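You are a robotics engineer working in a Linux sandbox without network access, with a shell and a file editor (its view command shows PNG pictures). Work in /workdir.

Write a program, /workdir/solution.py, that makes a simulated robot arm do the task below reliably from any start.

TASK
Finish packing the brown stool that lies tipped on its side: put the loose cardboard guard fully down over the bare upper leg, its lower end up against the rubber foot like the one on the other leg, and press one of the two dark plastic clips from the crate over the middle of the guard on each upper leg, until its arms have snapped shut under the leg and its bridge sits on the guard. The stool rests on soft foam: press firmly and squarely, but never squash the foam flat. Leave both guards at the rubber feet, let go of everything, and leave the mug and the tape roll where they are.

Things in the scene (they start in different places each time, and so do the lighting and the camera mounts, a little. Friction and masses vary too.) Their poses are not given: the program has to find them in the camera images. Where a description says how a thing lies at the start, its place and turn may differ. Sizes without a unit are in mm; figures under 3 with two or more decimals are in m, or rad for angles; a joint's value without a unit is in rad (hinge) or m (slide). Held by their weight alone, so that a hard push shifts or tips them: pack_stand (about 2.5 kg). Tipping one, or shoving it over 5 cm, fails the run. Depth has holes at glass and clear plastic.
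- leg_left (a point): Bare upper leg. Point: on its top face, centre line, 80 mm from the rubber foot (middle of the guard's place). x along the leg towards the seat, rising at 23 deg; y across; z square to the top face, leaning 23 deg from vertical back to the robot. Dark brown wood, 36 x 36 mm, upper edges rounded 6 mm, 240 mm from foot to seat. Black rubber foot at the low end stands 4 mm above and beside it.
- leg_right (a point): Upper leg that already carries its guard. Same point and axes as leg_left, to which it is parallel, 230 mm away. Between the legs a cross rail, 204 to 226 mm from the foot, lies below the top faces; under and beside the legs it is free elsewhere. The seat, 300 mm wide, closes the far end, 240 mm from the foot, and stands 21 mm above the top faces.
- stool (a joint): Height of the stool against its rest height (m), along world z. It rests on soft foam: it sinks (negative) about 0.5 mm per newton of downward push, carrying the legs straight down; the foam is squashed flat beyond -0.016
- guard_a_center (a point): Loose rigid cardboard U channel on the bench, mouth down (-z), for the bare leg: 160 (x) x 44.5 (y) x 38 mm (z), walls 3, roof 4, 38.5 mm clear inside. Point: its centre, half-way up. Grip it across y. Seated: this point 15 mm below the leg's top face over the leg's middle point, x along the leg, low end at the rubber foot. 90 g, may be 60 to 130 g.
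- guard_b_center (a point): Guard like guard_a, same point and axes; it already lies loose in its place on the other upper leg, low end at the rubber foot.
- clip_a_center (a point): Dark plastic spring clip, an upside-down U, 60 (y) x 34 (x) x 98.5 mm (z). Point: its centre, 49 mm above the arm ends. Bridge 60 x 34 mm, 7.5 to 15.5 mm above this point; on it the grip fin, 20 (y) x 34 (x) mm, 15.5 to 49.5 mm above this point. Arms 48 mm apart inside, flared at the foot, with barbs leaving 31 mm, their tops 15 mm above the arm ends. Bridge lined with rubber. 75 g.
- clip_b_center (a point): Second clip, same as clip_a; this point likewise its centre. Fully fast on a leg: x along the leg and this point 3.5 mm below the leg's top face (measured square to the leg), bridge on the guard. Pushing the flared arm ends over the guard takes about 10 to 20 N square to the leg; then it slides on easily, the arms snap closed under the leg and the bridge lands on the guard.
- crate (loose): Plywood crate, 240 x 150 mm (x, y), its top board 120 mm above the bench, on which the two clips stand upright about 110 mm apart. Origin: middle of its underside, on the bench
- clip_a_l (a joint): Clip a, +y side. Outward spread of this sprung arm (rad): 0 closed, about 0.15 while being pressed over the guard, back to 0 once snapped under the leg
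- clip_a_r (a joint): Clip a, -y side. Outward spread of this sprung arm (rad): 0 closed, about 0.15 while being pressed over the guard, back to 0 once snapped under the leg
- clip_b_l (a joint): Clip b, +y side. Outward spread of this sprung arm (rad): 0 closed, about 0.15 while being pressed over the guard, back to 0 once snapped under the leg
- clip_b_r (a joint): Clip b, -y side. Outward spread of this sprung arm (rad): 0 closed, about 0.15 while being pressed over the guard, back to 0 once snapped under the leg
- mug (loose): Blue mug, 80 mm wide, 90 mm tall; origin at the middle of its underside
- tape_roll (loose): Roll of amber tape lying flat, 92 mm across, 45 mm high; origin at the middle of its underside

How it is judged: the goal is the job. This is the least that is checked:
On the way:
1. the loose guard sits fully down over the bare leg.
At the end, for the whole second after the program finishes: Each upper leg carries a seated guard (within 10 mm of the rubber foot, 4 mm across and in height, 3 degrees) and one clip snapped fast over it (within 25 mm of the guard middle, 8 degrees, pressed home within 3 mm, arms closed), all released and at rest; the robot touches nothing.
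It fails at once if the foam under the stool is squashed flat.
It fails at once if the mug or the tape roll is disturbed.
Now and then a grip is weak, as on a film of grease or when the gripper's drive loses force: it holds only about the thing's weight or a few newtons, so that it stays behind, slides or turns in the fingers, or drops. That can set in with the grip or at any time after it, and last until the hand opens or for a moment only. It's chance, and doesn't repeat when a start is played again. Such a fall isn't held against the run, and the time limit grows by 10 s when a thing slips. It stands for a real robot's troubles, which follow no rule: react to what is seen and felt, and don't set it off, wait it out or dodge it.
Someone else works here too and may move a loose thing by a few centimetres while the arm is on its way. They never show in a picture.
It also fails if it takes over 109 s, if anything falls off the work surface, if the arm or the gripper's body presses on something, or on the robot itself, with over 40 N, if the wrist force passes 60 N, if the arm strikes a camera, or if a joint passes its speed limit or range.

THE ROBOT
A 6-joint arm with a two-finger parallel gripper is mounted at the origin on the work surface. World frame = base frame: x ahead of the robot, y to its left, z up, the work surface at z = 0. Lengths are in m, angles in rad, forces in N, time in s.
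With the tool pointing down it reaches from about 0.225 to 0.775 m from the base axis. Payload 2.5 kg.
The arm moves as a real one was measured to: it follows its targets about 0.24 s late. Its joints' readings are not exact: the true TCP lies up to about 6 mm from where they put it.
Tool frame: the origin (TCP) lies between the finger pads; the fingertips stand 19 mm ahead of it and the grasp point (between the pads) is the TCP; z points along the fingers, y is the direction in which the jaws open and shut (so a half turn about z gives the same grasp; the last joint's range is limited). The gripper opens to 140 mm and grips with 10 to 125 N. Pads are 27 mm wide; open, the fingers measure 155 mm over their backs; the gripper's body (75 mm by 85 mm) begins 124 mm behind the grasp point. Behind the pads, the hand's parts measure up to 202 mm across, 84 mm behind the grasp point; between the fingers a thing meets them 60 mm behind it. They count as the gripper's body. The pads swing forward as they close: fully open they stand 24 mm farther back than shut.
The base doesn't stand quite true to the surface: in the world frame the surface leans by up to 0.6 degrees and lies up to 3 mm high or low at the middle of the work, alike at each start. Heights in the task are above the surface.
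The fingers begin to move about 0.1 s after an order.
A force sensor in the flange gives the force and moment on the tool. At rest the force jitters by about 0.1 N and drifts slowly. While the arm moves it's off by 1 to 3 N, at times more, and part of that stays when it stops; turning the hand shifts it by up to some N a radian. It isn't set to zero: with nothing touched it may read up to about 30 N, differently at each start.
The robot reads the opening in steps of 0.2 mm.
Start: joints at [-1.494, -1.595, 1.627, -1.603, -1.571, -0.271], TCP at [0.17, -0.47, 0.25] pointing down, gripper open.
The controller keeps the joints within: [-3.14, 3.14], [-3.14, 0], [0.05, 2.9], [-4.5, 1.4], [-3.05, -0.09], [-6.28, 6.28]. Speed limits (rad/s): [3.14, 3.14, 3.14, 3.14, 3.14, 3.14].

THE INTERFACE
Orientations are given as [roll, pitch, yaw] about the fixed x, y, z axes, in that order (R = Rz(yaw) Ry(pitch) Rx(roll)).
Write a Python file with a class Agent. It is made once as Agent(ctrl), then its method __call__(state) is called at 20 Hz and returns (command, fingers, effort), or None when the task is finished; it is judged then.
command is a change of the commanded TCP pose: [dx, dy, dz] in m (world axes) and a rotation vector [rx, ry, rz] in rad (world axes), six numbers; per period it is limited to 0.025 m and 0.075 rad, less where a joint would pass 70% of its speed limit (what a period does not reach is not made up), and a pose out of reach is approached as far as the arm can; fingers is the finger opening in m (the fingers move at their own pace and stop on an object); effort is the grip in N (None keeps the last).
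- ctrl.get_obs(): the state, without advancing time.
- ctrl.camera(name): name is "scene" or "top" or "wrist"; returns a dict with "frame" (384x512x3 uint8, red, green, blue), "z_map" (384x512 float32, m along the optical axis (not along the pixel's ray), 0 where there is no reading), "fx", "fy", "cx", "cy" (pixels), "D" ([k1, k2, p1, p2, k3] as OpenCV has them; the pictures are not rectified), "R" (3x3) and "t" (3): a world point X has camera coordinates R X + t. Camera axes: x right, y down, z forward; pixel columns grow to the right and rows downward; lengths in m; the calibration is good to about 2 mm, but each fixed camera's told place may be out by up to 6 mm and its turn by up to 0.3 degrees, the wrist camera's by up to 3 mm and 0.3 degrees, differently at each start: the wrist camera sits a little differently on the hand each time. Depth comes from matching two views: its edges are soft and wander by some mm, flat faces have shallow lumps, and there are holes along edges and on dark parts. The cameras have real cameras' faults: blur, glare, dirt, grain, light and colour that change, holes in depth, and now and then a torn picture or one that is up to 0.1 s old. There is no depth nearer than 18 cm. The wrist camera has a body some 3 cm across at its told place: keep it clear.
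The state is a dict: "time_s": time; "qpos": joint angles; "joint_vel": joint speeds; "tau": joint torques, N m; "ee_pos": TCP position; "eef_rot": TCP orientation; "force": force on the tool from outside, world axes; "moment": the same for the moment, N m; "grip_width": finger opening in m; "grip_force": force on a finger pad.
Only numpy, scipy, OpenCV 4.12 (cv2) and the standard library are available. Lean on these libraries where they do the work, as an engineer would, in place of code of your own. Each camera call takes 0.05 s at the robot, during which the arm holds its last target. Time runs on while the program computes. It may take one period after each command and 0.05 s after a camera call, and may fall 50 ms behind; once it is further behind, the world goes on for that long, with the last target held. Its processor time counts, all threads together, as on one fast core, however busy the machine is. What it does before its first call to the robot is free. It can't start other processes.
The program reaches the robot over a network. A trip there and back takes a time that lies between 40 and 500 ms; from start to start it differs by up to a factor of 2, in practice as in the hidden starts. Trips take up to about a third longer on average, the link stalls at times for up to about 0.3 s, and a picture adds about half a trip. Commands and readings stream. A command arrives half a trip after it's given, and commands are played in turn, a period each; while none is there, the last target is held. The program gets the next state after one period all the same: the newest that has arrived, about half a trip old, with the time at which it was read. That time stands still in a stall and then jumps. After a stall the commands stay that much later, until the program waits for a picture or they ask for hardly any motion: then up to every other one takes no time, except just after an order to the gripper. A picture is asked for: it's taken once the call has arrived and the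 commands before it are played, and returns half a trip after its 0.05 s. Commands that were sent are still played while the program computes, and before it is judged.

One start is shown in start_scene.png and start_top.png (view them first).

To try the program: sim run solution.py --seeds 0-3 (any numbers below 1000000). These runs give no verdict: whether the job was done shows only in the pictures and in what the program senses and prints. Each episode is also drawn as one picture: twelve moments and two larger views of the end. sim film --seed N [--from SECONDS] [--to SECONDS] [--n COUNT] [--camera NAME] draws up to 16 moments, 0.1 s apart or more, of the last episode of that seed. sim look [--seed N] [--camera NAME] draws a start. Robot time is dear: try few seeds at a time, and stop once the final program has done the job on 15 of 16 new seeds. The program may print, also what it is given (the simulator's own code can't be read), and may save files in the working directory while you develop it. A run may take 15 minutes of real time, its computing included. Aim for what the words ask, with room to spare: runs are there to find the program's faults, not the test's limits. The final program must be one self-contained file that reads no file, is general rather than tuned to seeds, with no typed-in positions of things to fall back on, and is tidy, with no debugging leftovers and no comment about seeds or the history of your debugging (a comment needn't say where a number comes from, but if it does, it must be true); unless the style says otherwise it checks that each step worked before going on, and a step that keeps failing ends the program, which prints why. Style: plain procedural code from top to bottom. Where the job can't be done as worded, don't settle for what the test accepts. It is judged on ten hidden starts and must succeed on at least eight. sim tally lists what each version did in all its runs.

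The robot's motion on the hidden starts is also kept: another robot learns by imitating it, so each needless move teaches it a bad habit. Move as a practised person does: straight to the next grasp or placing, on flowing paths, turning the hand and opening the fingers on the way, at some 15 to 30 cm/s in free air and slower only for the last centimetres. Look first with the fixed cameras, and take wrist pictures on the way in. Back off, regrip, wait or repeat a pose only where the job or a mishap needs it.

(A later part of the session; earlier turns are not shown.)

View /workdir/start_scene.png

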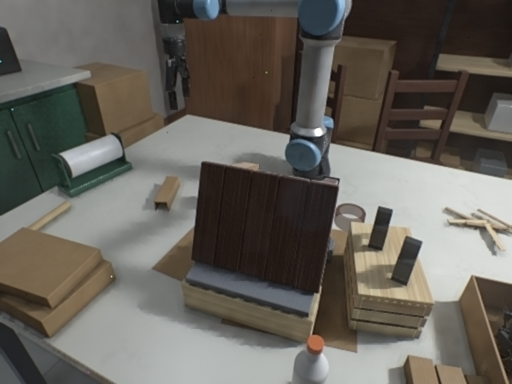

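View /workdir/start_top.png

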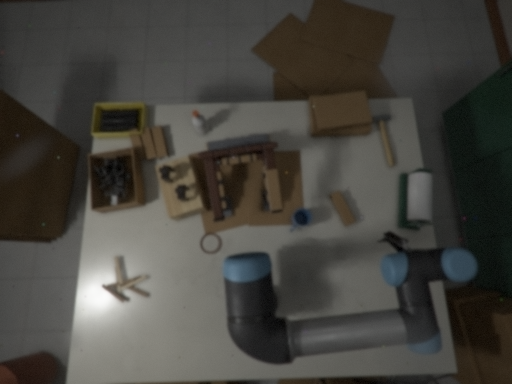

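```bash
cd /workdir && wc -l solution.py && sed -n 1,420p solution.py
```

```bash
cd /workdir && sed -n 420,800p solution.py
```

```bash
cd /workdir && sed -n 800,1200p solution.py; sim tally
```

```text
1177 solution.py
"""Pack the tipped stool: seat the loose guard, then snap a clip over the guard on each upper leg.

The fixed cameras give the layout. Each grasp and each placing is refined by fitting box models to
a wrist depth picture taken on the way in, and each placing is checked in a picture as the hand
lets go. The steps are generators that yield one command a period; pack_stool() is the sequence.
Poses are 4x4 matrices; lengths are in m unless they are said to be in mm.
"""
from functools import lru_cache
from itertools import product
from types import SimpleNamespace

import cv2
import numpy as np
from numpy.linalg import inv, norm
from scipy.optimize import least_squares
from scipy.spatial import cKDTree
from scipy.spatial.transform import Rotation

PERIOD = 0.05
TRAVEL_SPEED = 0.28
ACCELERATION = 0.9
OPENING = 0.075              # of the fingers between grips
FINGER_ROOM = 0.026          # by which they are wider than the part as they go round it
ATTEMPTS = 6                 # at picking up and seating one part
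LEG_SLOPE = np.radians(23)
LEFT, RIGHT = 0.115, -0.115  # the upper legs' y in the stool frame
FOAM_GIVE = 0.0005           # m per N of downward push; the foam is flat at 32 N
ARM_GIVE = 0.00007           # m per N by which the arm falls short of its target
CRATE_TOP = 0.12
REACH = 0.82                 # nothing further from the base than this is taken for a part
UP = np.array([0.0, 0.0, 1.0])


class Mishap(Exception):
    """A step went wrong and may be tried again."""


class GiveUp(Exception):
    """The job cannot be finished."""


def report(arm, message):
    print(f"{arm.state['time_s']:.1f} s: {message}")


# ---------------------------------------------------------------- geometry

def pose(position=(0, 0, 0), rotation=np.eye(3)):
    T = np.eye(4)
    T[:3, :3], T[:3, 3] = rotation, position
    return T


def turn(axes, angles):
    return Rotation.from_euler(axes, angles).as_matrix()


def spin(axes, angles):
    return pose(rotation=turn(axes, angles))


def to_local(T, points):
    return (points - T[:3, 3]) @ T[:3, :3]


def to_world(T, points):
    return points @ T[:3, :3].T + T[:3, 3]


def angle_between(A, B):
    return Rotation.from_matrix(A[:3, :3].T @ B[:3, :3]).magnitude()


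def squaring(T, axis):
    """The least rotation that lays one of the pose's own axes along an axis of its frame."""
    nearest = T[:3, np.abs(T[axis, :3]).argmax()]
    return Rotation.align_vectors(np.eye(3)[axis] * np.sign(nearest[axis]), nearest)[0]


def backed(tool, distance):
    """The tool pose drawn back along its fingers."""
    return tool @ pose((0, 0, -distance))


def lifted(tool):
    """The tool pose a little up and back: where a part that was just gripped is free of its support."""
    return pose(0.03 * UP) @ backed(tool, 0.025)


def boxes(*rows):
    """A model from boxes (centre, half sizes) in mm; boxes off y = 0 get a mirror twin."""
    rows = np.array(rows, float) / 1000
    return np.vstack([rows, rows[rows[:, 1] != 0] * [1, -1, 1, 1, 1, 1]])


def box_gaps(model, points):
    """Distance of each point from each box."""
    return norm(np.maximum(np.abs(points[:, None] - model[:, :3]) - model[:, 3:], 0), axis=2)


def gaps(model, T, points):
    return box_gaps(model, to_local(T, points)).min(1)


def height_range(model, T):
    centres, extents = to_world(T, model[:, :3])[:, 2], model[:, 3:] @ np.abs(T[2, :3])
    return (centres - extents).min(), (centres + extents).max()


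def box_points(model, spacing):
    """Points that fill the model's boxes."""
    grids = [np.meshgrid(*(np.linspace(c - h, c + h, int(2 * h / spacing) + 2)
                           for c, h in zip(box[:3], box[3:]))) for box in model]
    return np.vstack([np.reshape(grid, (3, -1)).T for grid in grids])


GUARD = boxes((0, 0, 17, 80, 22.25, 2), (0, 20.75, 0, 80, 1.5, 19))        # roof, walls
CLIP = boxes((0, 0, 32.5, 17, 10, 17), (0, 0, 11.5, 17, 30, 4),            # fin, bridge
             (0, 25.5, -20.75, 17, 1.5, 28.25), (0, 20, -39, 17, 4, 3))    # arms, barbs
HAND = boxes((0, 0, -50, 40, 110, 72))                                     # all that the camera sees of it
# Stool frame: midway between the upper legs where they meet the feet, level with their top faces.
STOOL = boxes((120, 115, -20, 120, 18, 16), (120, 115, -3, 120, 15, 3),    # legs, their round tops
              (-5, 115, -18, 5, 22, 22), (249, 0, -97, 9, 150, 118),       # feet, seat
              (215, 0, -19, 11, 97, 12), (215, 0, -17, 14, 62, 14))        # rail, its wrapping
STOOL_REST = boxes((115, 115, -170, 125, 25, 25), (215, 0, -174, 14, 97, 16),  # lower legs and rail
                   (240, 0, -260, 50, 155, 45), (-3, 115, -198, 36, 38, 14))   # stand, foam pads


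def seat_of(model, leg):
    """Pose of a seated guard or clip in the stool frame."""
    return pose((0.08, leg, -0.015 if model is GUARD else -0.0035))


def pad_setback(opening):
    """How far the pads stand behind their shut position."""
    return 0.1 - np.sqrt(0.1 ** 2 - (opening / 2 - 0.005) ** 2)


def pads(opening):
    return boxes((0, 500 * opening + 3.75, -13 - 1000 * pad_setback(opening), 13.5, 3.75, 32))


# ---------------------------------------------------------------- depth pictures

@lru_cache
def pixel_rays(fx, fy, cx, cy, distortion, shape):
    v, u = np.indices(shape, dtype=np.float32)
    K = np.array([[fx, 0, cx], [0, fy, cy], [0, 0, 1]])
    xy = cv2.undistortPoints(np.dstack([u, v]).reshape(-1, 1, 2), K, np.array(distortion))
    return np.dstack([xy.reshape(*shape, 2), np.ones(shape, np.float32)])


def camera_pose(shot):
    return inv(pose(shot["t"], shot["R"]))


def world_rays(shot):
    rays = pixel_rays(shot["fx"], shot["fy"], shot["cx"], shot["cy"], tuple(shot["D"]),
                      shot["z_map"].shape)
    return cv2.transform(rays, np.array(shot["R"]).T)


def in_workspace(points):
    x, y, z = points.T
    return points[(x > 0.1) & (x < 0.95) & (np.abs(y) < 0.75) & (z > -0.03) & (z < 0.37)
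                  & (np.hypot(x, y) > 0.22)]


def fixed_cloud(shot):
    """A fixed camera's points, as heights above the bench, without the strays along depth edges."""
    depth = shot["z_map"]
    alike = sum(np.abs(np.roll(depth, step, (0, 1)) - depth) < 0.015
                for step in product((-1, 0, 1), repeat=2))
    keep = (depth > 0) & (alike >= 5)
    points = in_workspace(camera_pose(shot)[:3, 3] + world_rays(shot)[keep] * depth[keep, None])
    terms = np.c_[points[:, :2], np.ones(len(points))]
    for band in (0.025, 0.012):
        bench = np.abs(points[:, 2]) < band
        points[:, 2] -= terms @ np.linalg.lstsq(terms[bench][::5], points[bench, 2][::5], rcond=None)[0]
    return points


def make_view(shot, eye):
    """A wrist picture as world points on smooth faces and on the near side of depth edges."""
    depth, rays = shot["z_map"], world_rays(shot)
    valid = depth > 0
    cover = np.maximum(cv2.GaussianBlur(np.float32(valid), (5, 5), 1.2), 1e-6)
    filled = np.where(valid, depth, cv2.GaussianBlur(depth, (5, 5), 1.2) / cover)
    near, far = cv2.erode(filled, np.ones((7, 7))), cv2.dilate(filled, np.ones((7, 7)))
    gx, gy = (np.int16(np.clip(cv2.Sobel(filled, -1, i, 1 - i) * 1250, -2e4, 2e4))
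              for i in (1, 0))  # in 0.1 mm per pixel
    wide_range = cv2.morphologyEx(filled, cv2.MORPH_GRADIENT, np.ones((15, 15)))
    jump = far - near > np.maximum(0.014, 0.6 * wide_range)  # not just a steep face
    clear_of_holes = cv2.erode(filled, np.ones((11, 11))) > 0
    edge = (cv2.Canny(gx, gy, 25, 35, L2gradient=True) > 0) & jump & clear_of_holes
    smooth = valid & (np.abs(gx) < 25) & (np.abs(gy) < 25)
    smooth[::2] = smooth[:, ::2] = False
    return SimpleNamespace(eye=eye, surface=eye + rays[smooth] * depth[smooth, None],
                           outline=eye + rays[edge] * near[edge, None])


def narrowed(view, keep):
    """The view with only those points for which keep(points) holds."""
    return SimpleNamespace(eye=view.eye, surface=view.surface[keep(view.surface)],
                           outline=view.outline[keep(view.outline)])


def around(view, centre, radius):
    return narrowed(view, lambda points: norm(points[:, :2] - centre[:2], axis=1) < radius)


# ---------------------------------------------------------------- model fitting

def cast(model, eye, points):
    """For the rays eye -> point that hit the model: point, face normal, height over that face."""
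    rays = points - eye
    slowness = 1 / np.where(rays == 0, 1e-9, rays)[:, None]
    middle, span = (model[:, :3] - eye) * slowness, model[:, 3:] * np.abs(slowness)
    enter = middle - span
    t = enter.max(2)
    t[t > (middle + span).min(2)] = np.inf
    hit = np.flatnonzero(np.isfinite(t.min(1)))
    box = t[hit].argmin(1)
    normals = -np.eye(3)[enter[hit, box].argmax(1)] * np.sign(rays[hit])
    return points[hit], normals, (1 - t[hit, box]) * (rays[hit] * normals).sum(1)


def graze(model, eye, points, reach):
    """For the outline points near the model: point, silhouette normal, how far the ray misses."""
    axes = np.cross((points - eye)[:, None], np.eye(3))
    axes /= norm(axes, axis=2, keepdims=True) + 1e-12
    side = axes @ (eye - model[:, :3]).T
    miss = np.abs(side) - np.abs(axes) @ model[:, 3:].T
    per_box = np.where(box_gaps(model, points) < reach, miss.max(1), np.inf)
    near = np.flatnonzero(np.isfinite(per_box.min(1)))
    box = per_box[near].argmin(1)
    axis = miss[near, :, box].argmax(1)
    normals = axes[near, axis] * np.sign(side[near, axis, box])[:, None]
    return points[near], normals, miss[near, axis, box]


def sample_near(model, T, points, margin, count):
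    local = to_local(T, points)
    low, high = (model[:, :3] - model[:, 3:]).min(0), (model[:, :3] + model[:, 3:]).max(0)
    points = points[((local > low - margin) & (local < high + margin)).all(1)]
    points = points[gaps(model, T, points) < margin]
    return points[np.random.default_rng(0).permutation(len(points))[:count]]


def fit(view, model, guess, slack=(0.02, 0.02, 0.02, 0.3, 0.3, 0.3), reach=0.015, count=500):
    """Robust fit of a model's pose; slack is the guess's uncertainty along and about its axes."""
    surface = sample_near(model, guess, view.surface, reach + 0.005, count)
    outline = sample_near(model, guess, view.outline, reach + 0.005, count)
    prior = np.diag((0.004 / np.array(slack)) ** 2)
    T = guess
    for scale in np.geomspace(0.75 * reach, 0.0018, 12):
        eye = to_local(T, view.eye)
        faces = cast(model, eye, to_local(T, surface))
        edges = graze(model, eye, to_local(T, outline), 0.004 + scale)
        points, normals, errors = (np.concatenate(pair) for pair in zip(faces, edges))
        J = np.c_[normals, np.cross(points, normals)]
        weighted = J.T / (1 + (errors / scale) ** 2) ** 2
        back = inv(T) @ guess
        pull = np.r_[back[:3, 3], Rotation.from_matrix(back[:3, :3]).as_rotvec()]
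        change = np.linalg.solve(weighted @ J + prior, weighted @ errors + prior @ pull)
        T = T @ pose(change[:3], Rotation.from_rotvec(change[3:]).as_matrix())
    return T


def support(view, model, T, tolerance=0.003):
    """How many points bear the pose out, less those against it, and whether it can be trusted."""
    eye = to_local(T, view.eye)
    heights = cast(model, eye, to_local(T, view.surface))[2]
    misses = graze(model, eye, to_local(T, view.outline), 2 * tolerance)[2]
    on_face, seen_through = np.sum(np.abs(heights) < tolerance), np.sum(heights < -tolerance)
    on_edge = np.sum(np.abs(misses) < tolerance / 2)
    trusted = on_face > max(60, 0.75 * len(heights), 7 * seen_through) and on_edge > 50
    return on_face + on_edge - 2 * seen_through, trusted


def best_fit(view, model, guesses, **options):
    """The best supported of the fits from these guesses, or None if it cannot be trusted."""
    fits = [fit(view, model, guess, **options) for guess in guesses]
    (_, trusted), T = max(((support(view, model, T), T) for T in fits), key=lambda item: item[0])
    return T if trusted else None


def centred_on_blob(view, model, rotation, blob):
    """The pose with this rotation in which the model's visible side has the blob's centre and top."""
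    T = pose(blob.mean(0), rotation)
    screen = T[:3, 3] + np.mgrid[-0.1:0.1:0.008, -0.1:0.1:0.008, :1].reshape(3, -1).T
    eye = to_local(T, view.eye)
    points, normals, heights = cast(model, eye, to_local(T, screen))
    rays = points - eye
    visible = points - rays * (heights / (rays * normals).sum(1))[:, None]
    T = T @ pose(-visible.mean(0))
    return pose((np.percentile(blob[:, 2], 97) - height_range(model, T)[1]) * UP) @ T


def guesses_for_blob(view, model, blob):
    """Likely poses of a part that shows as this blob of points, whichever way up it lies."""
    along = np.linalg.eigh(np.cov(blob.T))[1][:, 2]
    heading = np.radians(cv2.minAreaRect(np.float32(blob[:, :2] * 1000))[2])
    rotations = [turn("z", heading) @ R for R in Rotation.create_group("O").as_matrix()]
    long_axis = np.eye(3)[0 if model is GUARD else 2]
    for sign, roll in product((1, -1), np.radians(range(0, 360, 30))):
        aligned = Rotation.align_vectors(sign * along, long_axis)[0]
        rotations.append((aligned * Rotation.from_rotvec(roll * long_axis)).as_matrix())
    # Both parts look the same after a half turn about z, so one of each such pair is enough.
    guesses = [centred_on_blob(view, model, R, blob) for R in rotations if R[:, 0] @ (3, 5, 7) > 0]
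    return sorted(guesses, key=lambda T: -support(view, model, T, 0.007)[0])[:8]


def split_into_blobs(points, bridged=0.015):
    """The sizeable groups of points, seen from above, that gaps wider than bridged keep apart."""
    if not len(points):
        return []
    grid = np.zeros(GRID.shape[:2], np.uint8)
    grid[grid_cells(points)] = 1
    grid = cv2.dilate(grid, np.ones((round(bridged / CELL),) * 2))
    labels = cv2.connectedComponents(grid)[1][grid_cells(points)]
    blobs = [points[labels == label] for label in np.flatnonzero(np.bincount(labels) > 40)]
    return [blob[np.abs(blob[:, 2] - np.sort(blob[:, 2])[len(blob) // 2]) < 0.1] for blob in blobs]


def strange_points(view, scene, part):
    """The seen points that belong to nothing known to stand there, other than the part."""
    points = in_workspace(np.vstack([view.surface, view.outline[::2]]))
    points = points[(points[:, 2] > scene.skyline[grid_cells(points)] + 0.012)
                    & (np.abs(points[:, 2] - CRATE_TOP) > 0.009) & (norm(points[:, :2], axis=1) < REACH)]
    for model, T in known_things(scene, part):
        points = points[gaps(model, T, points) > 0.012]
    return points[cKDTree(points).query(points, k=[5])[0][:, 0] < 0.008]  # no strays


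def guard_on_leg(view, scene, leg):
    """Pose of the guard that is down over a leg, or None. Its upper end shows as a 4 mm step."""
    view = narrowed(view, lambda points: to_local(scene.stool, points)[:, 2] < 0.009)  # no clips
    x, y, z = to_local(scene.stool, view.surface).T
    ridge = (x > 0.125) & (x < 0.236) & (np.abs(y - leg) < 0.009) & (np.abs(z) < 0.012)
    if ridge.sum() < 60:
        return None
    order = np.argsort(x[ridge])
    x, z = x[ridge][order], z[ridge][order]
    before = np.arange(1, len(z))
    split = 1 + np.argmax(np.cumsum(z - z.mean())[:-1] / np.sqrt(before * before[::-1]))
    if z[:split].mean() - z[split:].mean() < 0.002 or not 10 < split < len(z) - 10:
        return None
    guess = scene.stool @ pose((x[split] - 0.16, 0, 0)) @ seat_of(GUARD, leg)
    return best_fit(view, GUARD, [guess], slack=(1e-5, 0.005, 0.005, 0.01, 0.05, 0.05), reach=0.007)


def resolved(view, model, T):
    """The pose with the guard's near-alike sides told apart, and level if it nearly is."""
    if model is GUARD:
        rolls = [fit(view, model, T @ spin("x", quarter * np.pi / 2)) for quarter in range(4)]
        T = max(rolls, key=lambda roll: support(view, model, roll)[0])
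    correction = squaring(T, 2)
    return pose(T[:3, 3], correction.as_matrix() @ T[:3, :3]) if correction.magnitude() < 0.07 else T


def locate(view, scene, part):
    """The part's pose, sought round where it was last known, or None."""
    T = guard_on_leg(view, scene, LEFT) if part.model is GUARD else None
    if T is not None:
        return T
    last = part.pose[:2, 3]
    strange = strange_points(around(view, last, 0.5 if part.dropped else 0.16), scene, part)
    blobs = split_into_blobs(strange)
    if part.model is GUARD and (part.dropped or part.pose[2, 2] < 0.6):
        blobs += split_into_blobs(strange, 0.045)  # on its back it shows as two thin walls
    found = []
    for blob in sorted(blobs, key=lambda blob: norm(blob.mean(0)[:2] - last))[:4]:
        close = around(view, blob.mean(0), 0.14)
        guesses = [part.pose, centred_on_blob(close, part.model, part.pose[:3, :3], blob)]
        T = None if part.dropped else best_fit(close, part.model, guesses)
        if T is not None and np.mean(gaps(part.model, T, blob) < 0.005) > 0.85:
            return resolved(close, part.model, T)
        T = best_fit(close, part.model, guesses + guesses_for_blob(close, part.model, blob), count=300)
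        if (T is not None and np.mean(gaps(part.model, T, blob) < 0.005) > 0.5
                and height_range(part.model, T)[0] > -0.012):
            T = resolved(close, part.model, T)
            found.append((np.sum(gaps(part.model, T, strange) < 0.005), T))
    return max(found, key=lambda item: item[0])[1] if found else None


# ---------------------------------------------------------------- the layout

CELL = 0.005
GRID = np.moveaxis(np.mgrid[0.1:0.951:CELL, -0.75:0.751:CELL], 0, 2)  # x and y over the workspace


def grid_cells(points):
    return tuple(np.int32((points[:, :2] - GRID[0, 0]) / CELL + 0.5).T)


def skyline(points):
    """The greatest height of the points in and round each cell of the grid."""
    points = in_workspace(points)
    heights = np.zeros(GRID.shape[:2])
    np.maximum.at(heights, grid_cells(points), points[:, 2])
    return cv2.dilate(heights, np.ones((7, 7)))


def find_slab(points, length, width, height):
    """Pose on the bench of the free-standing thing whose flat top has this size and height."""
    level = points[:, 2] - height
    votes, counts = np.zeros((2, *GRID.shape[:2]), np.float32)
    np.add.at(votes, grid_cells(points), np.where(np.abs(level) < 0.016, 1, np.where(level < 0, -1, 0)))
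    np.add.at(counts, grid_cells(points), 1)
    votes = cv2.blur(votes, (3, 3)) / np.maximum(cv2.blur(counts, (3, 3)), 0.2)
    offsets = CELL * np.moveaxis(np.mgrid[-34:35, -34:35], 0, 2)
    in_reach = norm(GRID, axis=2) < REACH
    best_score, best = 0, None
    for yaw in np.radians(range(0, 180, 6)):
        outside = (np.abs(offsets @ turn("z", yaw)[:2, :2]) - [length / 2, width / 2]).max(2)
        top, rim = outside < 0, (outside > 0.003) & (outside < 0.02)
        scores = in_reach * cv2.filter2D(votes, -1, np.float32(top / top.sum() - rim / rim.sum()))
        if scores.max() > best_score:
            place = GRID.reshape(-1, 2)[scores.argmax()]
```

```text
            place = GRID.reshape(-1, 2)[scores.argmax()]
            best_score, best = scores.max(), pose((*place, 0), turn("z", yaw))
    if best_score < 0.75:
        raise Mishap(f"nothing with a top of {length * 1000:.0f} x {width * 1000:.0f} mm is in sight")
    return best


def find_stool(points):
    """Fit the top faces of the legs, rail and seat to the points that stand above all else."""
    tops = boxes((120, 115, 2, 120, 17, 0), (215, 0, -4, 12, 97, 0), (249, 0, 10, 8, 148, 10))
    high = points[points[:, 2] > 0.228]
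    if len(high) < 300:
        raise Mishap("the stool is not in sight")

    def placed(x):
        return pose(x[:3], turn("ZY", (x[3], -LEG_SLOPE))) @ pose((-0.19, 0, 0))

    slope = np.linalg.lstsq(np.c_[high[:, :2], np.ones(len(high))], high[:, 2], rcond=None)[0]
    result = least_squares(lambda x: gaps(tops, placed(x), high),
                           np.r_[high.mean(0), np.arctan2(slope[1], slope[0])],
                           loss="soft_l1", f_scale=0.005, x_scale=[1, 1, 1, 8], max_nfev=25)
    if np.median(result.fun) > 0.008:
        raise Mishap("the stool's shape is not recognised")
    return placed(result.x)


def find_clips(crate, clouds):
    """Rough poses of the two clips that stand on the crate."""
    above = boxes((0, 0, 185, 125, 80, 40))
    clouds = [points[points[:, 2] > CRATE_TOP] for points in clouds]
    clouds = [points[gaps(above, crate, points) == 0] for points in clouds]
    left_over, clips = clouds[0], []
    for _ in range(2):
        if len(left_over) < 25:
            raise Mishap("two clips are not in sight on the crate")
        xy = left_over[:, :2]
        peak = xy[cKDTree(xy).query_ball_point(xy, 0.03, return_length=True).argmax()]
        centre = xy[norm(xy - peak, axis=1) < 0.045].mean(0)
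        left_over = left_over[norm(xy - centre, axis=1) > 0.055]
        seen = np.vstack([points[norm(points[:, :2] - centre, axis=1) < 0.05] for points in clouds])
        seen = seen[::len(seen) // 250 + 1]

        def placed(x):
            return pose((x[0], x[1], CRATE_TOP + 0.049), turn("z", x[2]))

        fits = [least_squares(lambda x: gaps(CLIP, placed(x), seen), (*centre, yaw), loss="soft_l1",
                              f_scale=0.004, x_scale=[1, 1, 30], max_nfev=10)
                for yaw in np.radians((0, 60, 120))]
        clips.append(placed(min(fits, key=lambda result: result.cost).x))
    return clips


def find_tape(shot):
    """Points on the tape roll, which shows only as a ring-shaped hole in the depth."""
    eye, rays = camera_pose(shot)[:3, 3], world_rays(shot)[shot["z_map"] == 0]
    holes = np.zeros(GRID.shape[:2], np.float32)
    holes[grid_cells(in_workspace(eye + rays * (0.025 - eye[2]) / rays[:, 2:]))] = 1
    radius = CELL * norm(np.mgrid[-10:11, -10:11], axis=0)
    scores = cv2.filter2D(holes, -1, np.float32(1.0 * (radius < 0.05) - 3.0 * (radius < 0.03)))
    centre = GRID.reshape(-1, 2)[scores.argmax()]
    return np.array([(*(centre + 0.046 * np.array([np.cos(a), np.sin(a)])), z)
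                     for a, z in product(np.radians(range(0, 360, 10)), (0.015, 0.03, 0.045))])


def survey(arm):
    """Find the stool, the three parts and everything that is in the way with the fixed cameras."""
    shots = [arm.ctrl.camera("top"), arm.ctrl.camera("scene")]
    clouds = [fixed_cloud(shot) for shot in shots]
    clouds = [points[(points[:, 2] < 0.228) | (norm(points[:, :2] - arm.target[:2, 3], axis=1) > 0.2)]
              for points in clouds]  # without the hand
    stool = find_stool(clouds[0])
    crate = find_slab(clouds[0], 0.24, 0.15, CRATE_TOP)
    guard = find_slab(np.vstack([clouds[0], clouds[1][::4]]), 0.16, 0.0445, 0.038) @ pose(0.019 * UP)
    parts = [SimpleNamespace(name="guard", model=GUARD, effort=40, pose=guard, dropped=False)]
    parts += [SimpleNamespace(name="clip", model=CLIP, effort=80, pose=T, dropped=False)
              for T in find_clips(crate, clouds)]

    clutter = clouds[0][(clouds[0][:, 2] > 0.028) & (clouds[0][:, 2] < 0.228)]
    for model, T in ((np.vstack([STOOL, STOOL_REST]), stool), (boxes((0, 0, 110, 120, 75, 110)), crate),
                     (boxes((0, 0, 0, 75, 15, 25)), guard)):
        clutter = clutter[gaps(model, T, clutter) > 0.025]
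    crate_points = to_world(crate, box_points(boxes((0, 0, 58, 120, 75, 58)), 0.012))
    clutter = np.vstack([clutter, crate_points, find_tape(shots[0])])
    return SimpleNamespace(stool=stool, guarded_legs=[RIGHT], parts=parts, clutter=clutter,
                           skyline=skyline(clutter))


def stool_model(scene):
    return np.vstack([STOOL] + [GUARD + np.r_[seat_of(GUARD, leg)[:3, 3], 0, 0, 0]
                                for leg in scene.guarded_legs])


def known_things(scene, part):
    """Model and pose of the stool and of every part but this one."""
    return [(np.vstack([stool_model(scene), STOOL_REST]), scene.stool),
            *((other.model, other.pose) for other in scene.parts if other is not part)]


def obstacles(scene, part, extra=()):
    """Search tree of the points on everything but this part."""
    points = [to_world(T, box_points(model, 0.012)) for model, T in known_things(scene, part)]
    return cKDTree(np.vstack([scene.clutter, *extra, *points]), balanced_tree=False)


# ---------------------------------------------------------------- planning

def arm_layout(tools):
    """For each tool pose: joint angles, points along the wrist and forearm, and if it is in reach."""
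    pointing = tools[:, :3, 2]
    wrist = tools[:, :3, 3] - 0.325 * pointing
    radius = norm(wrist[:, :2], axis=1)
    base = np.arctan2(wrist[:, 1], wrist[:, 0]) - np.arcsin(np.minimum(0.134 / radius, 1))
    side = np.c_[-np.sin(base), np.cos(base), np.zeros(len(base))]
    ahead = np.cross(pointing, side)
    bend = norm(ahead, axis=1)
    knuckle = wrist - 0.1 * ahead / bend[:, None]
    forearm_end = knuckle - 0.127 * side
    chord = knuckle - 0.134 * side - 0.163 * UP
    span = norm(chord, axis=1, keepdims=True)
    along = (span ** 2 + 0.392 ** 2 - 0.425 ** 2) / (2 * span)
    across = np.sqrt(np.maximum(0.392 ** 2 - along ** 2, 0))
    elbow = forearm_end + (across * np.cross(chord, side) - along * chord) / span
    links = np.concatenate([np.linspace(wrist, knuckle, 3), np.linspace(knuckle, forearm_end, 3)[1:],
                            np.linspace(forearm_end, elbow, 7)[1:]]).swapaxes(0, 1)
    radial = np.cross(side, UP)
    upper, fore, hand = (np.unwrap(np.arctan2(-v[:, 2], (v * radial).sum(1)))
                         for v in (elbow - 0.163 * UP, forearm_end - elbow, ahead))
    twist = np.unwrap(np.arctan2(-(tools[:, :3, 1] * ahead).sum(1), (tools[:, :3, 0] * ahead).sum(1)))
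    joints = np.c_[base, upper, fore - upper, hand - fore - np.pi / 2,
                   -np.arctan2(bend, (pointing * side).sum(1)), twist]
    return joints, links, (span[:, 0] < 0.8) & (span[:, 0] > 0.25) & (radius > 0.19) & (bend > 0.45)


def clearances(tools, opening, tree, load=np.empty((0, 3))):
    """Free space round each of the balls that cover the arm, the hand and its load, per tool pose."""
    y, z = opening / 2, -pad_setback(opening)
    finger = [(x, y + 0.003, z + dz, 0.006) for x in (-0.009, 0.009) for dz in (0.014, -0.005, -0.025)]
    finger += [(0, y + 0.012, z - 0.045, 0.015), (0, y + 0.015, z - 0.065, 0.018),
               (0, y / 2 + 0.03, -0.105, 0.025), (0, 0.045, -0.145, 0.025)]
    body = [(0, 0, -0.1, 0.028), (0.072, 0.023, -0.204, 0.028)]  # inner links, camera
    body += [(0, 0, -dz, 0.048) for dz in (0.16, 0.2, 0.24, 0.28)]
    hand = np.vstack([finger, np.multiply(finger, (1, -1, 1, 1)), body,
                      np.c_[load, np.full(len(load), 0.005)]])
    links = arm_layout(tools)[1]
    centres = np.concatenate([hand[:, :3] @ tools[:, :3, :3].swapaxes(1, 2) + tools[:, None, :3, 3],
                              links], axis=1)
    distances = np.minimum(tree.query(centres, distance_upper_bound=0.08)[0], centres[..., 2] + 0.005)
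    return np.minimum(distances, 0.08) - np.r_[hand[:, 3], np.full(links.shape[1], 0.05)]


def placing_grips(model):
    """Ways to hold a part that let it be put on a leg: (cost, tool pose on the part, width)."""
    for pitch, quarter in product(np.radians((0, 15, -15, 30, -30, 50, -50)), range(4)):
        aim = spin("ZYX", (quarter * np.pi / 2, pitch, np.pi))
        if model is CLIP:  # on the fin, the fingertips just clear of the bridge
            tips = 0.019 * np.cos(pitch) + 0.0135 * abs(np.sin(pitch))
            point = (*(-0.013 * aim[:2, 2]), 0.017 + tips)
            yield 3 * abs(pitch) + 3 * (quarter % 2), pose(point) @ aim, (0.02, 0.034)[quarter % 2]
        elif quarter % 2 == 0:
            for shift in (0, 0.02, -0.02, 0.04, -0.04):
                yield 3 * abs(pitch) + 30 * abs(shift), pose((shift, 0, 0.008)) @ aim, 0.0445


def rests(model):
    """Ways a part can lie: (the axis that is up, height of its centre, cost of starting from there)."""
    x, y, z = np.eye(3)
    if model is GUARD:
        return [(z, 0.019, 0), (x, 0.08, 2), (-x, 0.08, 2), (y, 0.022, 8), (-y, 0.022, 8), (-z, 0.019, 8)]
    return [(z, 0.049, 0), (x, 0.017, 2), (-x, 0.017, 2), (y, 0.031, 4), (-y, 0.031, 4)]


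def rescue_grips(model):
    """Ways to hold a part just to move it; the cheap ones let it be set down a better way up."""
    x, y, z = np.eye(3)
    if model is GUARD:
        holds = [(jaws, shift * x, width) for (jaws, width), shift
                 in product(((y, 0.0445), (z, 0.038)), (0.03, -0.03, 0.06, -0.06))]
    else:
        holds = [(y, 0.0115 * z, 0.06), (x, 0.02 * z, 0.034)]
    for (jaws, point, width), sign, angle in product(holds, (1, -1), np.radians(range(0, 360, 15))):
        pointing = Rotation.from_rotvec(angle * jaws).apply(np.roll(jaws, 1))
        if model is GUARD and pointing @ point > 0.01:
            continue  # its long end would meet the palm
        cost = min((cost for up, _, cost in rests(model) if pointing @ up < -0.7), default=9)
        aim = np.column_stack([np.cross(sign * jaws, pointing), sign * jaws, pointing])
        yield cost + 10 * norm(point), pose(point - 0.014 * pointing, aim), width


def awkwardness(tool):
    """Cost of a tool pose: the best points down, with the camera on the far side of the hand."""
    tilt = np.arccos(np.clip(-tool[2, 2], -1, 1))
    if tilt > np.radians(62) or not arm_layout(np.array([tool, backed(tool, 0.09)]))[2].all():
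        return np.inf
    return tilt + 0.3 * abs(to_coordinates(tool)[5])


def placing_pose(scene, part, leg, held):
    """The tool pose that seats the part, which fits either way round; held is its pose in the hand."""
    seat = scene.stool @ seat_of(part.model, leg)
    return min((seat @ spin("z", yaw) @ inv(held) for yaw in (0, np.pi)), key=awkwardness)


def best_grasp(part_pose, grips, tree, hand):
    """Cost, tool pose and width of the grip with the best mix of free space and easy motion from hand."""
    options, angles_now = [], to_coordinates(hand)[3:]
    for cost, grip, width in grips:
        tool = part_pose @ grip
        cost += awkwardness(tool)
        if np.isfinite(cost):
            options.append((cost + 0.3 * norm(to_coordinates(tool)[3:] - angles_now), tool, width))
    best = np.inf, None, None
    for cost, tool, width in sorted(options, key=lambda option: option[0]):
        if cost >= best[0]:
            break
        way_in = np.array([backed(tool, distance) for distance in (0, 0.02, 0.05, 0.09, 0.14)])
        free = clearances(way_in, width + FINGER_ROOM, tree).min(0)
        cost += 100 * np.maximum(0.012 - free, 0).sum() + 1000 * max(-free.min(), 0)
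        if cost < best[0] and free.min() > -0.002:
            best = cost, tool, width
    return best


def choose_grasp(part, tree, hand):
    """Tool pose and width to grip the part with, and whether that grip can take it to the leg."""
    leaning = ((cost, grip @ spin("x", lean), width)
               for cost, grip, width in rescue_grips(part.model) for lean in (0.28, -0.28))
    for grips in (part.grips, rescue_grips(part.model), leaning):
        _, tool, width = best_grasp(part.pose, grips, tree, hand)
        if tool is not None:
            return tool, width, grips is part.grips
    raise GiveUp(f"the {part.name} lies where the hand cannot get at it")


def choose_set_down(part, held, tree):
    """A tool pose that sets the held part on a free bit of bench, handy for the next grasp."""
    spots = np.mgrid[0.2:0.6:0.05, -0.45:0.46:0.05].reshape(2, -1).T
    spots = spots[np.abs(norm(spots, axis=1) - 0.48) < 0.12]
    room = cKDTree(tree.data[::3, :2]).query(spots)[0]
    spot_costs = 2 * norm(spots - part.pose[:2, 3], axis=1) + 30 * np.maximum(0.16 - room, 0)
    options = []
    for i, (up, height, cost), yaw in product(np.argsort(spot_costs)[:3], rests(part.model),
                                              np.radians(range(0, 360, 45))):
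        lying = pose((*spots[i], height), turn("z", yaw) @ Rotation.align_vectors(UP, up)[0].as_matrix())
        options.append((cost + spot_costs[i] + awkwardness(lying @ inv(held)), lying))
    options.sort(key=lambda option: option[0])
    for next_grips in (part.grips, [grip for grip in rescue_grips(part.model) if grip[0] < 3]):
        for cost, lying in options:
            tool = lying @ inv(held)
            if (np.isfinite(cost) and np.isfinite(best_grasp(lying, [(0, inv(held), 0.06)], tree, tool)[0])
                    and best_grasp(lying, next_grips, tree, tool)[0] < 10):
                return tool
    raise Mishap(f"there is no good way to set the {part.name} down")


def to_coordinates(tool):
    """A tool pose as position, tilt (a level rotation vector) and yaw: paths are drawn in these."""
    x, y, z, w = Rotation.from_matrix(tool[:3, :3] @ turn("x", np.pi)).as_quat(canonical=True)
    yaw = 2 * np.arctan2(z, w)
    tilt = (Rotation.from_quat((x, y, z, w)) * Rotation.from_euler("z", -yaw)).as_rotvec()
    return np.r_[tool[:3, 3], tilt[:2], yaw]


def to_poses(path):
    tools = np.tile(np.eye(4), (len(path), 1, 1))
    rotations = Rotation.from_rotvec(path[:, 3:] * (1, 1, 0)) * Rotation.from_rotvec(path[:, 3:] * UP)
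    tools[:, :3, :3], tools[:, :3, 3] = rotations.as_matrix() @ turn("x", np.pi), path[:, :3]
    return tools


def progress(path):
    """Distance along a path, with turns of the hand and the joints counted so as to bound their speed."""
    steps = np.diff(path, axis=0)
    joint_steps = np.abs(np.diff(arm_layout(to_poses(path))[0], axis=0)).max(1)
    sizes = np.max([norm(steps[:, :3], axis=1), 0.21 * norm(steps[:, 3:], axis=1), 0.16 * joint_steps], 0)
    return np.r_[0, np.cumsum(sizes + 1e-9)]


def resample(path, marks, wanted):
    return np.column_stack([np.interp(wanted, marks, column) for column in path.T])


def rounded_path(tools):
    """A path from the first tool pose to the last that rounds the corners at the others."""
    corners = [to_coordinates(tools[0])]
    for corner in map(to_coordinates, tools[1:]):
        if norm(corner - corners[-1]) > 1e-6:
            corners.append(corner)
    pieces, u = [np.array(corners[:1])], np.linspace(0, 1, 20)[:, None]
    for before, corner, after in zip(corners, corners[1:], corners[2:]):
        start, end = (corner + (other - corner) * 0.12 / max(norm((other - corner)[:3]), 0.24)
                      for other in (before, after))
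        pieces.append(np.linspace(pieces[-1][-1], start, 20))
        pieces.append((1 - u) ** 2 * start + 2 * u * (1 - u) * corner + u ** 2 * end)
    return np.vstack(pieces + [np.linspace(pieces[-1][-1], corners[-1], 20)])


def crowding(path, opening, tree, load):
    """Cost of passing close to things, beyond what the path's two ends make unavoidable."""
    marks = progress(path)
    wanted = np.linspace(0, marks[-1], int(marks[-1] / 0.02) + 2)
    tools = to_poses(resample(path, marks, wanted))
    free = clearances(tools, opening, tree, load)
    needed = np.minimum(free[0] + 0.2 * wanted[:, None], free[-1] + 0.2 * wanted[::-1, None])
    shortfall = np.maximum(np.minimum(needed, 0.03) - free, 0).max(1)
    return np.sum(3 * shortfall + 1000 * shortfall ** 2 + 0.2 * ~arm_layout(tools)[2])


def free_path(start, way_out, goal, opening, tree, load):
    """The lowest clear arch from start, by way_out, to goal; under an overhang it steps aside."""
    best_cost, best_crowding, best = np.inf, np.inf, None
    lowest = min(way_out[2, 3], goal[2, 3])
    for heading in (None, *np.radians(range(0, 360, 45))):
        ends = [way_out, goal]
        if heading is not None:
            low_end = int(goal[2, 3] == lowest)
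            ends[low_end] = pose(turn("z", heading) @ (0.1, 0, 0.05)) @ ends[low_end]
        for height in np.arange(lowest, max(lowest, 0.52) + 0.01, 0.04 if heading is None else 0.1):
            tops = [pose(max(height - T[2, 3], 0) * UP) @ T for T in ends]
            path = rounded_path([start, way_out, ends[0], *tops, ends[1], goal])
            length = progress(path)[-1]
            if length > best_cost:
                break
            crowded = crowding(path, opening, tree, load)
            if length + crowded < best_cost:
                best_cost, best_crowding, best = length + crowded, crowded, path
        if best_crowding < 0.3:
            break
    return best


# ---------------------------------------------------------------- moving

def measured_pose(arm):
    return pose(arm.state["ee_pos"], turn("xyz", arm.state["eef_rot"]))


def command(arm, target):
    """Send one period's change of target, and notice if the held part is gone from the fingers."""
    rotation = Rotation.from_matrix(target[:3, :3] @ arm.target[:3, :3].T).as_rotvec()
    change = np.r_[target[:3, 3] - arm.target[:3, 3], rotation]
    arm.target = target
    yield change, arm.opening, arm.effort
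    part = arm.part
    if part and arm.state["grip_force"] > 1:
        part.pose = measured_pose(arm) @ arm.held
    if part and arm.state["grip_width"] < arm.part_width - 0.008:
        raise Mishap(f"the {part.name} slipped out of the fingers")


def follow(arm, path, speed=TRAVEL_SPEED, braking=ACCELERATION):
    """Run along a path from rest to rest; if the hand hits something, draw back."""
    marks = progress(path)
    fine = marks[-1] * (1 - np.cos(np.linspace(0, np.pi, 200))) / 2
    speeds = np.minimum(speed, np.sqrt(2 * np.minimum(ACCELERATION * fine, braking * (fine[-1] - fine))))
    times = np.r_[0, np.cumsum(2 * np.diff(fine) / (speeds[1:] + speeds[:-1]))]
    ticks = np.linspace(0, times[-1], int(times[-1] / PERIOD) + 2)
    targets = to_poses(resample(path, marks, np.interp(ticks, times, fine)))
    usual_force = arm.state["force"]
    for count, target in enumerate(targets[1:]):
        yield from command(arm, target)
        if norm(arm.state["force"] - usual_force) > 20 and count > 12:
            for earlier in targets[count::-1][:16]:
                yield from command(arm, earlier)
            raise Mishap("the hand ran into something")
        usual_force = 0.85 * usual_force + 0.15 * arm.state["force"]


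def move(arm, *tools, speed=0.15, braking=0.4):
    yield from follow(arm, rounded_path([arm.target, *tools]), speed, braking)


def travel(arm, tree, goal, way_out):
    load = to_world(arm.held, box_points(arm.part.model, 0.04)) if arm.part else np.empty((0, 3))
    opening = max(arm.opening, arm.state["grip_width"]) if arm.part else arm.opening
    yield from follow(arm, free_path(arm.target, way_out, goal, opening, tree, load))


def settle(arm, tolerance):
    """Wait for the lagging arm to come within a tolerance of its target."""
    for _ in range(30):
        now = measured_pose(arm)
```

```text
        now = measured_pose(arm)
        if norm(now[:3, 3] - arm.target[:3, 3]) + 0.15 * angle_between(now, arm.target) < tolerance:
            return
        yield from command(arm, arm.target)
    arm.target = measured_pose(arm)  # the controller has cut a command short


def open_fingers(arm):
    if arm.opening == 0:
        arm.opening = max(OPENING, arm.state["grip_width"] + FINGER_ROOM)
    arm.part = None
    for _ in range(30):
        if arm.state["grip_width"] > arm.opening - 0.002:
            return
        yield from command(arm, arm.target)


def close_fingers(arm, effort):
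    arm.opening, arm.effort = 0.0, effort
    touching = 0
    for _ in range(30):
        yield from command(arm, arm.target)
        touching += arm.state["grip_force"] > 0.2 or arm.state["grip_width"] < 0.004
        if touching == 3:
            return


def calibrate_wrist_camera(arm):
    """Note the camera's told mount, and its error from where it sees the finger pads."""
    shot = arm.ctrl.camera("wrist")
    camera = camera_pose(shot)
    seen = fit(make_view(shot, camera[:3, 3]), pads(arm.state["grip_width"]), arm.target,
               slack=(0.005,) * 3 + (1e-4,) * 3, reach=0.007)
    arm.mount = inv(arm.target) @ camera
    arm.eye = to_local(seen, camera[:3, 3])


def look(arm):
    """A wrist view without the fingers, and the tool pose from which it was taken."""
    shot = arm.ctrl.camera("wrist")
    arm.state = arm.ctrl.get_obs()
    tool = camera_pose(shot) @ inv(arm.mount)
    fingers = pads(arm.state["grip_width"])
    view = make_view(shot, to_world(tool, arm.eye))
    return narrowed(view, lambda points: gaps(fingers, tool, points) > 0.003), tool


# ---------------------------------------------------------------- picking up

def search(arm, scene, part):
    """See where a part has got to: from where the hand is, else from further back, else from on high."""
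    last = part.pose[:3, 3]
    viewpoints = [arm.target]
    if norm(arm.target[:3, 3] - last) < 0.07:
        viewpoints.append(backed(arm.target, 0.07))
    for offset in ((-0.08, 0), (-0.2, 0), (-0.1, 0.18), (-0.1, -0.18), (0.08, 0)):
        spot = last[:2] + offset
        spot *= np.clip(norm(spot), 0.3, 0.62) / norm(spot)
        viewpoints.append(pose((*spot, 0.38), turn("x", np.pi)))
    for count, viewpoint in enumerate(viewpoints):
        if count:
            yield from travel(arm, obstacles(scene, part), viewpoint, backed(arm.target, 0.02))
        yield from settle(arm, 0.003)
        view = look(arm)[0]
        found = locate(view, scene, part)
        if found is not None:
            part.pose, part.dropped = found, False
            return view
        part.dropped |= count > 0
    raise GiveUp(f"the {part.name} is nowhere to be seen")


def pick(arm, scene, part):
    """Go to the part, see exactly where it lies and grip it; returns whether it can go to the leg so."""
    grasp, width, direct = choose_grasp(part, obstacles(scene, part), arm.target)
    astride = any(norm(other.pose[:3, 3] - arm.target[:3, 3]) < 0.075 for other in scene.parts)
    way_out = backed(arm.target, 0.05) if astride else arm.target
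    for _ in range(3):
        arm.opening = max(OPENING, width + FINGER_ROOM)
        yield from travel(arm, obstacles(scene, None), backed(grasp, 0.075), way_out)
        yield from settle(arm, 0.004)
        view, tool = look(arm)
        found = locate(view, scene, part)
        if found is None:
            raise Mishap(f"the {part.name} is not where it was")
        part.pose = found
        others = strange_points(view, scene, part)
        others = others[(gaps(part.model, found, others) > 0.012) & (gaps(HAND, tool, others) > 0)]
        grasp, width, direct = choose_grasp(part, obstacles(scene, part, split_into_blobs(others)), tool)
        aside = norm(to_local(grasp, tool[:3, 3])[:2])
        twist = norm((to_coordinates(grasp) - to_coordinates(arm.target))[3:])
        if aside < 0.06 and twist < 0.7:
            break
        way_out = arm.target
    else:
        raise Mishap(f"the {part.name} looks different each time")

    arm.opening = width + FINGER_ROOM
    yield from move(arm, backed(grasp, min(0.05 + aside + 0.04 * twist, 0.075)), grasp)
    yield from settle(arm, 0.006)
    yield from close_fingers(arm, part.effort if direct else 45)
    if abs(arm.state["grip_width"] - width) > 0.006:
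        raise Mishap(f"the fingers did not close on the {part.name}")
    held = inv(grasp) @ part.pose
    held = pose(rotation=squaring(held, 1).as_matrix()) @ held  # the pads square it up
    arm.part, arm.part_width, arm.held = part, width, held
    return direct


def see_held_part(arm, view, tool):
    """Measure the part's pose in the hand; it may have slid or turned between the pads."""
    jaw = np.abs(arm.held[1, :3]) > 0.7
    slack = np.r_[np.where(jaw, 0.0002, 0.02), np.where(jaw, 0.3, 0.005)]
    close = narrowed(view, lambda points: norm(points - tool[:3, 3], axis=1) < 0.2)
    model = arm.part.model
    found = best_fit(close, model, [tool @ arm.held], slack=slack)
    if found is None or angle_between(found, tool @ arm.held) > 0.1:
        slips = [pose((0, 0, slide), turn("y", angle))
                 for slide, angle in product((0, 0.015), np.radians(range(-80, 81, 20)))]
        found = best_fit(close, model, [tool @ slip @ arm.held for slip in slips], slack=slack, count=250)
    if found is not None:
        arm.held = inv(tool) @ found
    return found is not None


def set_down(arm, scene):
    """Set the held part down on the bench, the best way up that this grip allows, and let go."""
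    part = arm.part
    tree = obstacles(scene, part)
    tool = choose_set_down(part, arm.held, tree)
    yield from travel(arm, tree, pose(0.04 * UP) @ tool, lifted(arm.target))
    yield from move(arm, pose(0.007 * UP) @ tool)
    yield from settle(arm, 0.002)
    unloaded = arm.state["force"]
    while arm.target[2, 3] > tool[2, 3] - 0.005 and (arm.state["force"] - unloaded)[2] < 4:
        yield from command(arm, pose(-0.006 * PERIOD * UP) @ arm.target)
    yield from command(arm, measured_pose(arm))
    part.pose = arm.target @ arm.held
    yield from open_fingers(arm)


# ---------------------------------------------------------------- placing

def press(arm, frame, seated, unloaded, lead_in, push_limit, patience, max_slide=0):
    """Press the held part square to the leg until it is home; returns whether it got there.

    The arm answers half a second late, so the target is never put further ahead of the measured
    pose than the foam can take up within push_limit(gap still to go, time stuck). lead_in(height)
    is the offset along the leg. A part that binds is also slid towards the foot, which breaks the
    friction. Across the leg the hand yields to the force it feels.
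    """
    _, y, z = to_local(frame, arm.target[:3, 3])
    stuck_time = slide = 0
    for _ in range(round(8 / PERIOD)):
        force = arm.state["force"] - unloaded
        _, sideways, push = force @ frame[:3, :3]
        height = to_local(frame, arm.state["ee_pos"])[2]
        gap = height + FOAM_GIVE * force[2] * np.cos(LEG_SLOPE)
        limit = push_limit(gap, stuck_time)
        load = max(push, force[2] / np.cos(LEG_SLOPE))
        if load > 0.75 * limit:
            if gap < 0.005:
                return True
            stuck_time += PERIOD
        if stuck_time > patience or gap < -0.012 or abs(sideways) > 25:
            return False
        y += 8e-6 * (sideways - np.clip(sideways, -2, 2))
        deepest = height - ARM_GIVE * limit - (limit - load) * FOAM_GIVE * np.cos(LEG_SLOPE) ** 2
        if load > limit:
            deepest = max(deepest, z + 0.002 * PERIOD)
        z = np.clip(deepest, z - 0.04 * PERIOD, z + 0.02 * PERIOD * (load > 4))
        if load > 9 and gap > 0.02:
            slide = min(slide + 0.007 * PERIOD, max_slide)
        yield from command(arm, pose(to_world(frame, np.array([lead_in(z) - slide, y, z])), seated[:3, :3]))
    return False


def seat_guard(arm, frame, seated, jams):
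    """Lower the guard over the leg just short of the rubber foot, and ease it up against it."""
    def lead_in(height):
        return np.interp(height, (0.004, 0.028), (0.0015, 0.005)) + 0.006 * jams

    def push_limit(gap, _):
        return np.interp(gap, (0.001, 0.01), (7, 20))

    unloaded = arm.state["force"]
    yield from move(arm, *(pose(frame[:3, :3] @ (lead_in(z), 0, z)) @ seated for z in (0.06, 0.03)))
    if not (yield from press(arm, frame, seated, unloaded, lead_in, push_limit, patience=0.5)):
        return False
    while to_local(frame, arm.target[:3, 3])[0] > -0.002:
        drag, _, push = (arm.state["force"] - unloaded) @ frame[:3, :3]
        if drag > 2 + 0.5 * push:
            break
        yield from command(arm, pose(-0.008 * PERIOD * frame[:3, 0]) @ arm.target)
    yield from settle(arm, 0.0025)
    return True


def seat_clip(arm, frame, seated):
    """Press the clip home, never moving it uphill against the sinking stool: that drags the guard."""
    def lead_in(height):
        return np.interp(height, (-0.012, 0.002, 0.034, 0.05), (0, 0.006, 0.006, 0.013))

    def push_limit(gap, stuck_time):
        return np.interp(gap, (0.002, 0.01), (15, np.interp(stuck_time, (0.7, 1.5), (23, 27))))

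    unloaded = arm.state["force"]
    yield from move(arm, *(pose(frame[:3, :3] @ (lead_in(z), 0, z)) @ seated for z in (0.07, 0.05)))
    return (yield from press(arm, frame, seated, unloaded, lead_in, push_limit, patience=3, max_slide=0.015))


def see_stool(scene, view):
    """Update the stool's pose. A fit can slide along the legs, so that direction is scanned."""
    model, slack = stool_model(scene), (0.01, 0.01, 0.01, 0.01, 0.05)
    rough = fit(view, model, scene.stool, slack=(1e-6, *slack), count=600)
    close = SimpleNamespace(eye=view.eye, surface=sample_near(model, rough, view.surface, 0.025, 1800),
                            outline=sample_near(model, rough, view.outline, 0.025, 600))
    shifts = [rough @ pose((x, 0, 0)) for x in np.arange(-0.018, 0.019, 0.003)]
    best = max(shifts, key=lambda T: support(close, model, T, 0.0025)[0])
    found = fit(close, model, best, slack=(0.003, *slack), reach=0.004, count=1200)
    recognised = support(close, model, found)[0] > max(700, 0.65 * len(close.surface))
    if recognised:
        scene.stool = found
    return recognised


def over_leg(scene, leg, height):
    """The tool pose square over a leg, the camera towards the seat."""
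    return scene.stool @ pose((0.09, leg, height), turn("x", np.pi))


def look_at_leg(arm, scene, leg):
    """Draw the empty hand back to where it sees the whole leg, and update the stool's pose."""
    yield from move(arm, backed(arm.target, 0.06), over_leg(scene, leg, 0.11))
    yield from settle(arm, 0.002)
    view = look(arm)[0]
    see_stool(scene, view)
    return view


def seat_offset(scene, model, T, leg):
    return to_local(scene.stool @ seat_of(model, leg), T[:3, 3])


def is_seated(scene, part, leg):
    offset = np.abs(seat_offset(scene, part.model, part.pose, leg))
    skew = np.degrees(min(angle_between(scene.stool @ spin("z", yaw), part.pose) for yaw in (0, np.pi)))
    if part.model is GUARD:
        return (offset < (0.005, 0.003, 0.003)).all() and skew < 2.5
    return (offset < (0.018, 0.005, 0.002)).all() and skew < 5


def place(arm, scene, part, leg):
    """Carry the part over the leg, line it up in one picture of both, seat it and let go.

    If it cannot be seated with this grip, it is still held afterwards.
    """
    way_out, jams, stool_known = lifted(arm.target), 0, False
    lookout = over_leg(scene, leg, 0.17)
    if angle_between(lookout, placing_pose(scene, part, leg, arm.held)) > 0.6:  # a poor view of the stool
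        yield from travel(arm, obstacles(scene, part), lookout, way_out)
        yield from settle(arm, 0.002)
        way_out, stool_known = lookout, see_stool(scene, look(arm)[0])
    for _ in range(5):
        hover = pose(scene.stool[:3, :3] @ (0.012, 0, 0.09)) @ placing_pose(scene, part, leg, arm.held)
        yield from travel(arm, obstacles(scene, part), hover, hover if way_out is None else way_out)
        yield from settle(arm, 0.002)
        way_out = None
        view, tool = look(arm)
        if not (see_held_part(arm, view, tool) and (see_stool(scene, view) or stool_known)):
            report(arm, f"the {part.name} and the leg are not both clearly seen")
            continue
        seated = placing_pose(scene, part, leg, arm.held)
        if np.isinf(awkwardness(seated)) or jams == 3:
            return
        if angle_between(seated, hover) > 0.12:
            report(arm, f"the {part.name} has turned in the fingers")
            continue
        frame = pose(seated[:3, 3], scene.stool[:3, :3])
        if part.model is GUARD:
            home = yield from seat_guard(arm, frame, seated, jams)
        else:
            home = yield from seat_clip(arm, frame, seated)
        if home:
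            yield from open_fingers(arm)
            return
        jams += 1
        report(arm, f"the {part.name} jammed on its way onto the leg")


# ---------------------------------------------------------------- the job

def install(arm, scene, part, leg):
    """Bring one part onto a leg, starting over if need be; returns the view that shows it seated."""
    part.grips = [(cost + awkwardness(placing_pose(scene, part, leg, inv(grip))), grip, width)
                  for cost, grip, width in placing_grips(part.model)]
    for _ in range(ATTEMPTS):
        try:
            if (yield from pick(arm, scene, part)):
                yield from place(arm, scene, part, leg)
            if arm.part:
                report(arm, f"the {part.name} needs a new grip")
                yield from set_down(arm, scene)
        except Mishap as mishap:
            report(arm, mishap)
            part.dropped |= arm.part is not None
            yield from open_fingers(arm)
        view = yield from search(arm, scene, part)
        if norm(seat_offset(scene, part.model, part.pose, leg)) < 0.03 and not is_seated(scene, part, leg):
            yield from look_at_leg(arm, scene, leg)  # it may be the stool that has shifted
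            view = yield from search(arm, scene, part)
        if is_seated(scene, part, leg):
            return view
    raise GiveUp(f"the {part.name} could not be seated in {ATTEMPTS} attempts")


def keep_guard_at_foot(arm, scene, leg, view):
    """Check that the guard is still at the rubber foot; if not, grip it above the clip and slide it."""
    for _ in range(4):
        guard = guard_on_leg(view, scene, leg)
        if guard is not None:
            gap = seat_offset(scene, GUARD, guard, leg)[0]
            if gap < 0.005:
                return
            report(arm, f"a guard is {gap * 1000:.0f} mm from its rubber foot")
            home = scene.stool @ pose((0.14, leg, -0.004), turn("x", np.pi))
            grasp = home @ pose((gap, 0, 0))
            yield from move(arm, backed(arm.target, 0.05), backed(grasp, 0.08), grasp)
            yield from settle(arm, 0.003)
            yield from close_fingers(arm, 30)
            yield from move(arm, home, speed=0.01)
            yield from settle(arm, 0.001)
            yield from open_fingers(arm)
        view = yield from look_at_leg(arm, scene, leg)
    raise GiveUp("a guard is not at its rubber foot")


def pack_stool(arm):
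    for _ in range(3):
        try:
            scene = survey(arm)
            break
        except Mishap as mishap:
            report(arm, mishap)
    else:
        raise GiveUp("the fixed cameras do not show the job")
    calibrate_wrist_camera(arm)

    guard, *clips = scene.parts
    yield from install(arm, scene, guard, LEFT)
    scene.guarded_legs.append(LEFT)

    # The leg far from the crate comes first, so that no clip is carried over another.
    clips.sort(key=lambda clip: abs(to_local(scene.stool, clip.pose[:3, 3])[1]))
    crate_on_left = to_local(scene.stool, clips[0].pose[:3, 3])[1] > 0
    for clip, leg in zip(clips, (RIGHT, LEFT) if crate_on_left else (LEFT, RIGHT)):
        view = yield from install(arm, scene, clip, leg)
        yield from keep_guard_at_foot(arm, scene, leg, view)

    yield from move(arm, backed(arm.target, 0.08))
    print("The stool is packed.")


class Agent:
    def __init__(self, ctrl):
        cv2.setNumThreads(1)
        self.arm = SimpleNamespace(ctrl=ctrl, state=ctrl.get_obs(), effort=None, part=None)
        self.arm.target = measured_pose(self.arm)
        self.arm.opening = self.arm.state["grip_width"]
        self.steps = pack_stool(self.arm)

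    def __call__(self, state):
        self.arm.state = state
        try:
            return next(self.steps, None)
        except (GiveUp, Mishap) as reason:
            print(f"Stopped: {reason}")
            return None
version 1, dev/cap.py: 8 runs, on seeds 0-7; peak wrist force 0 N, highest fall 0 mm
version 2, dev/cap2.py: 2 runs, on seeds 2-3; peak wrist force 63 N, highest fall 0 mm
version 3, dev/cap2.py: 2 runs, on seeds 3-4; peak wrist force 7 N, highest fall 0 mm
version 4, dev/wrap.py: 4 runs, on seeds 3; peak wrist force 30 N, highest fall 2 mm
version 5, dev/wrap.py: 9 runs, on seeds 0-2,4-7; peak wrist force 26 N, highest fall 0 mm
version 6, dev/drop.py: 8 runs, on seeds 10-17; peak wrist force 17 N, highest fall 102 mm
version 7, dev/drop.py: 2 runs, on seeds 11,13; peak wrist force 32 N, highest fall 90 mm
version 8, dev/drop.py: 11 runs, on seeds 11,13,18-25; peak wrist force 23 N, highest fall 242 mm
version 9, dev/short.py: 2 runs, on seeds 4,7; peak wrist force 18 N, highest fall 0 mm
version 10, dev/wrap.py: 8 runs, on seeds 30-37; peak wrist force 17 N, highest fall 0 mm
version 11, dev/drop.py: 6 runs, on seeds 40-45; peak wrist force 30 N, highest fall 212 mm
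The program as it stands hasn't run.
```

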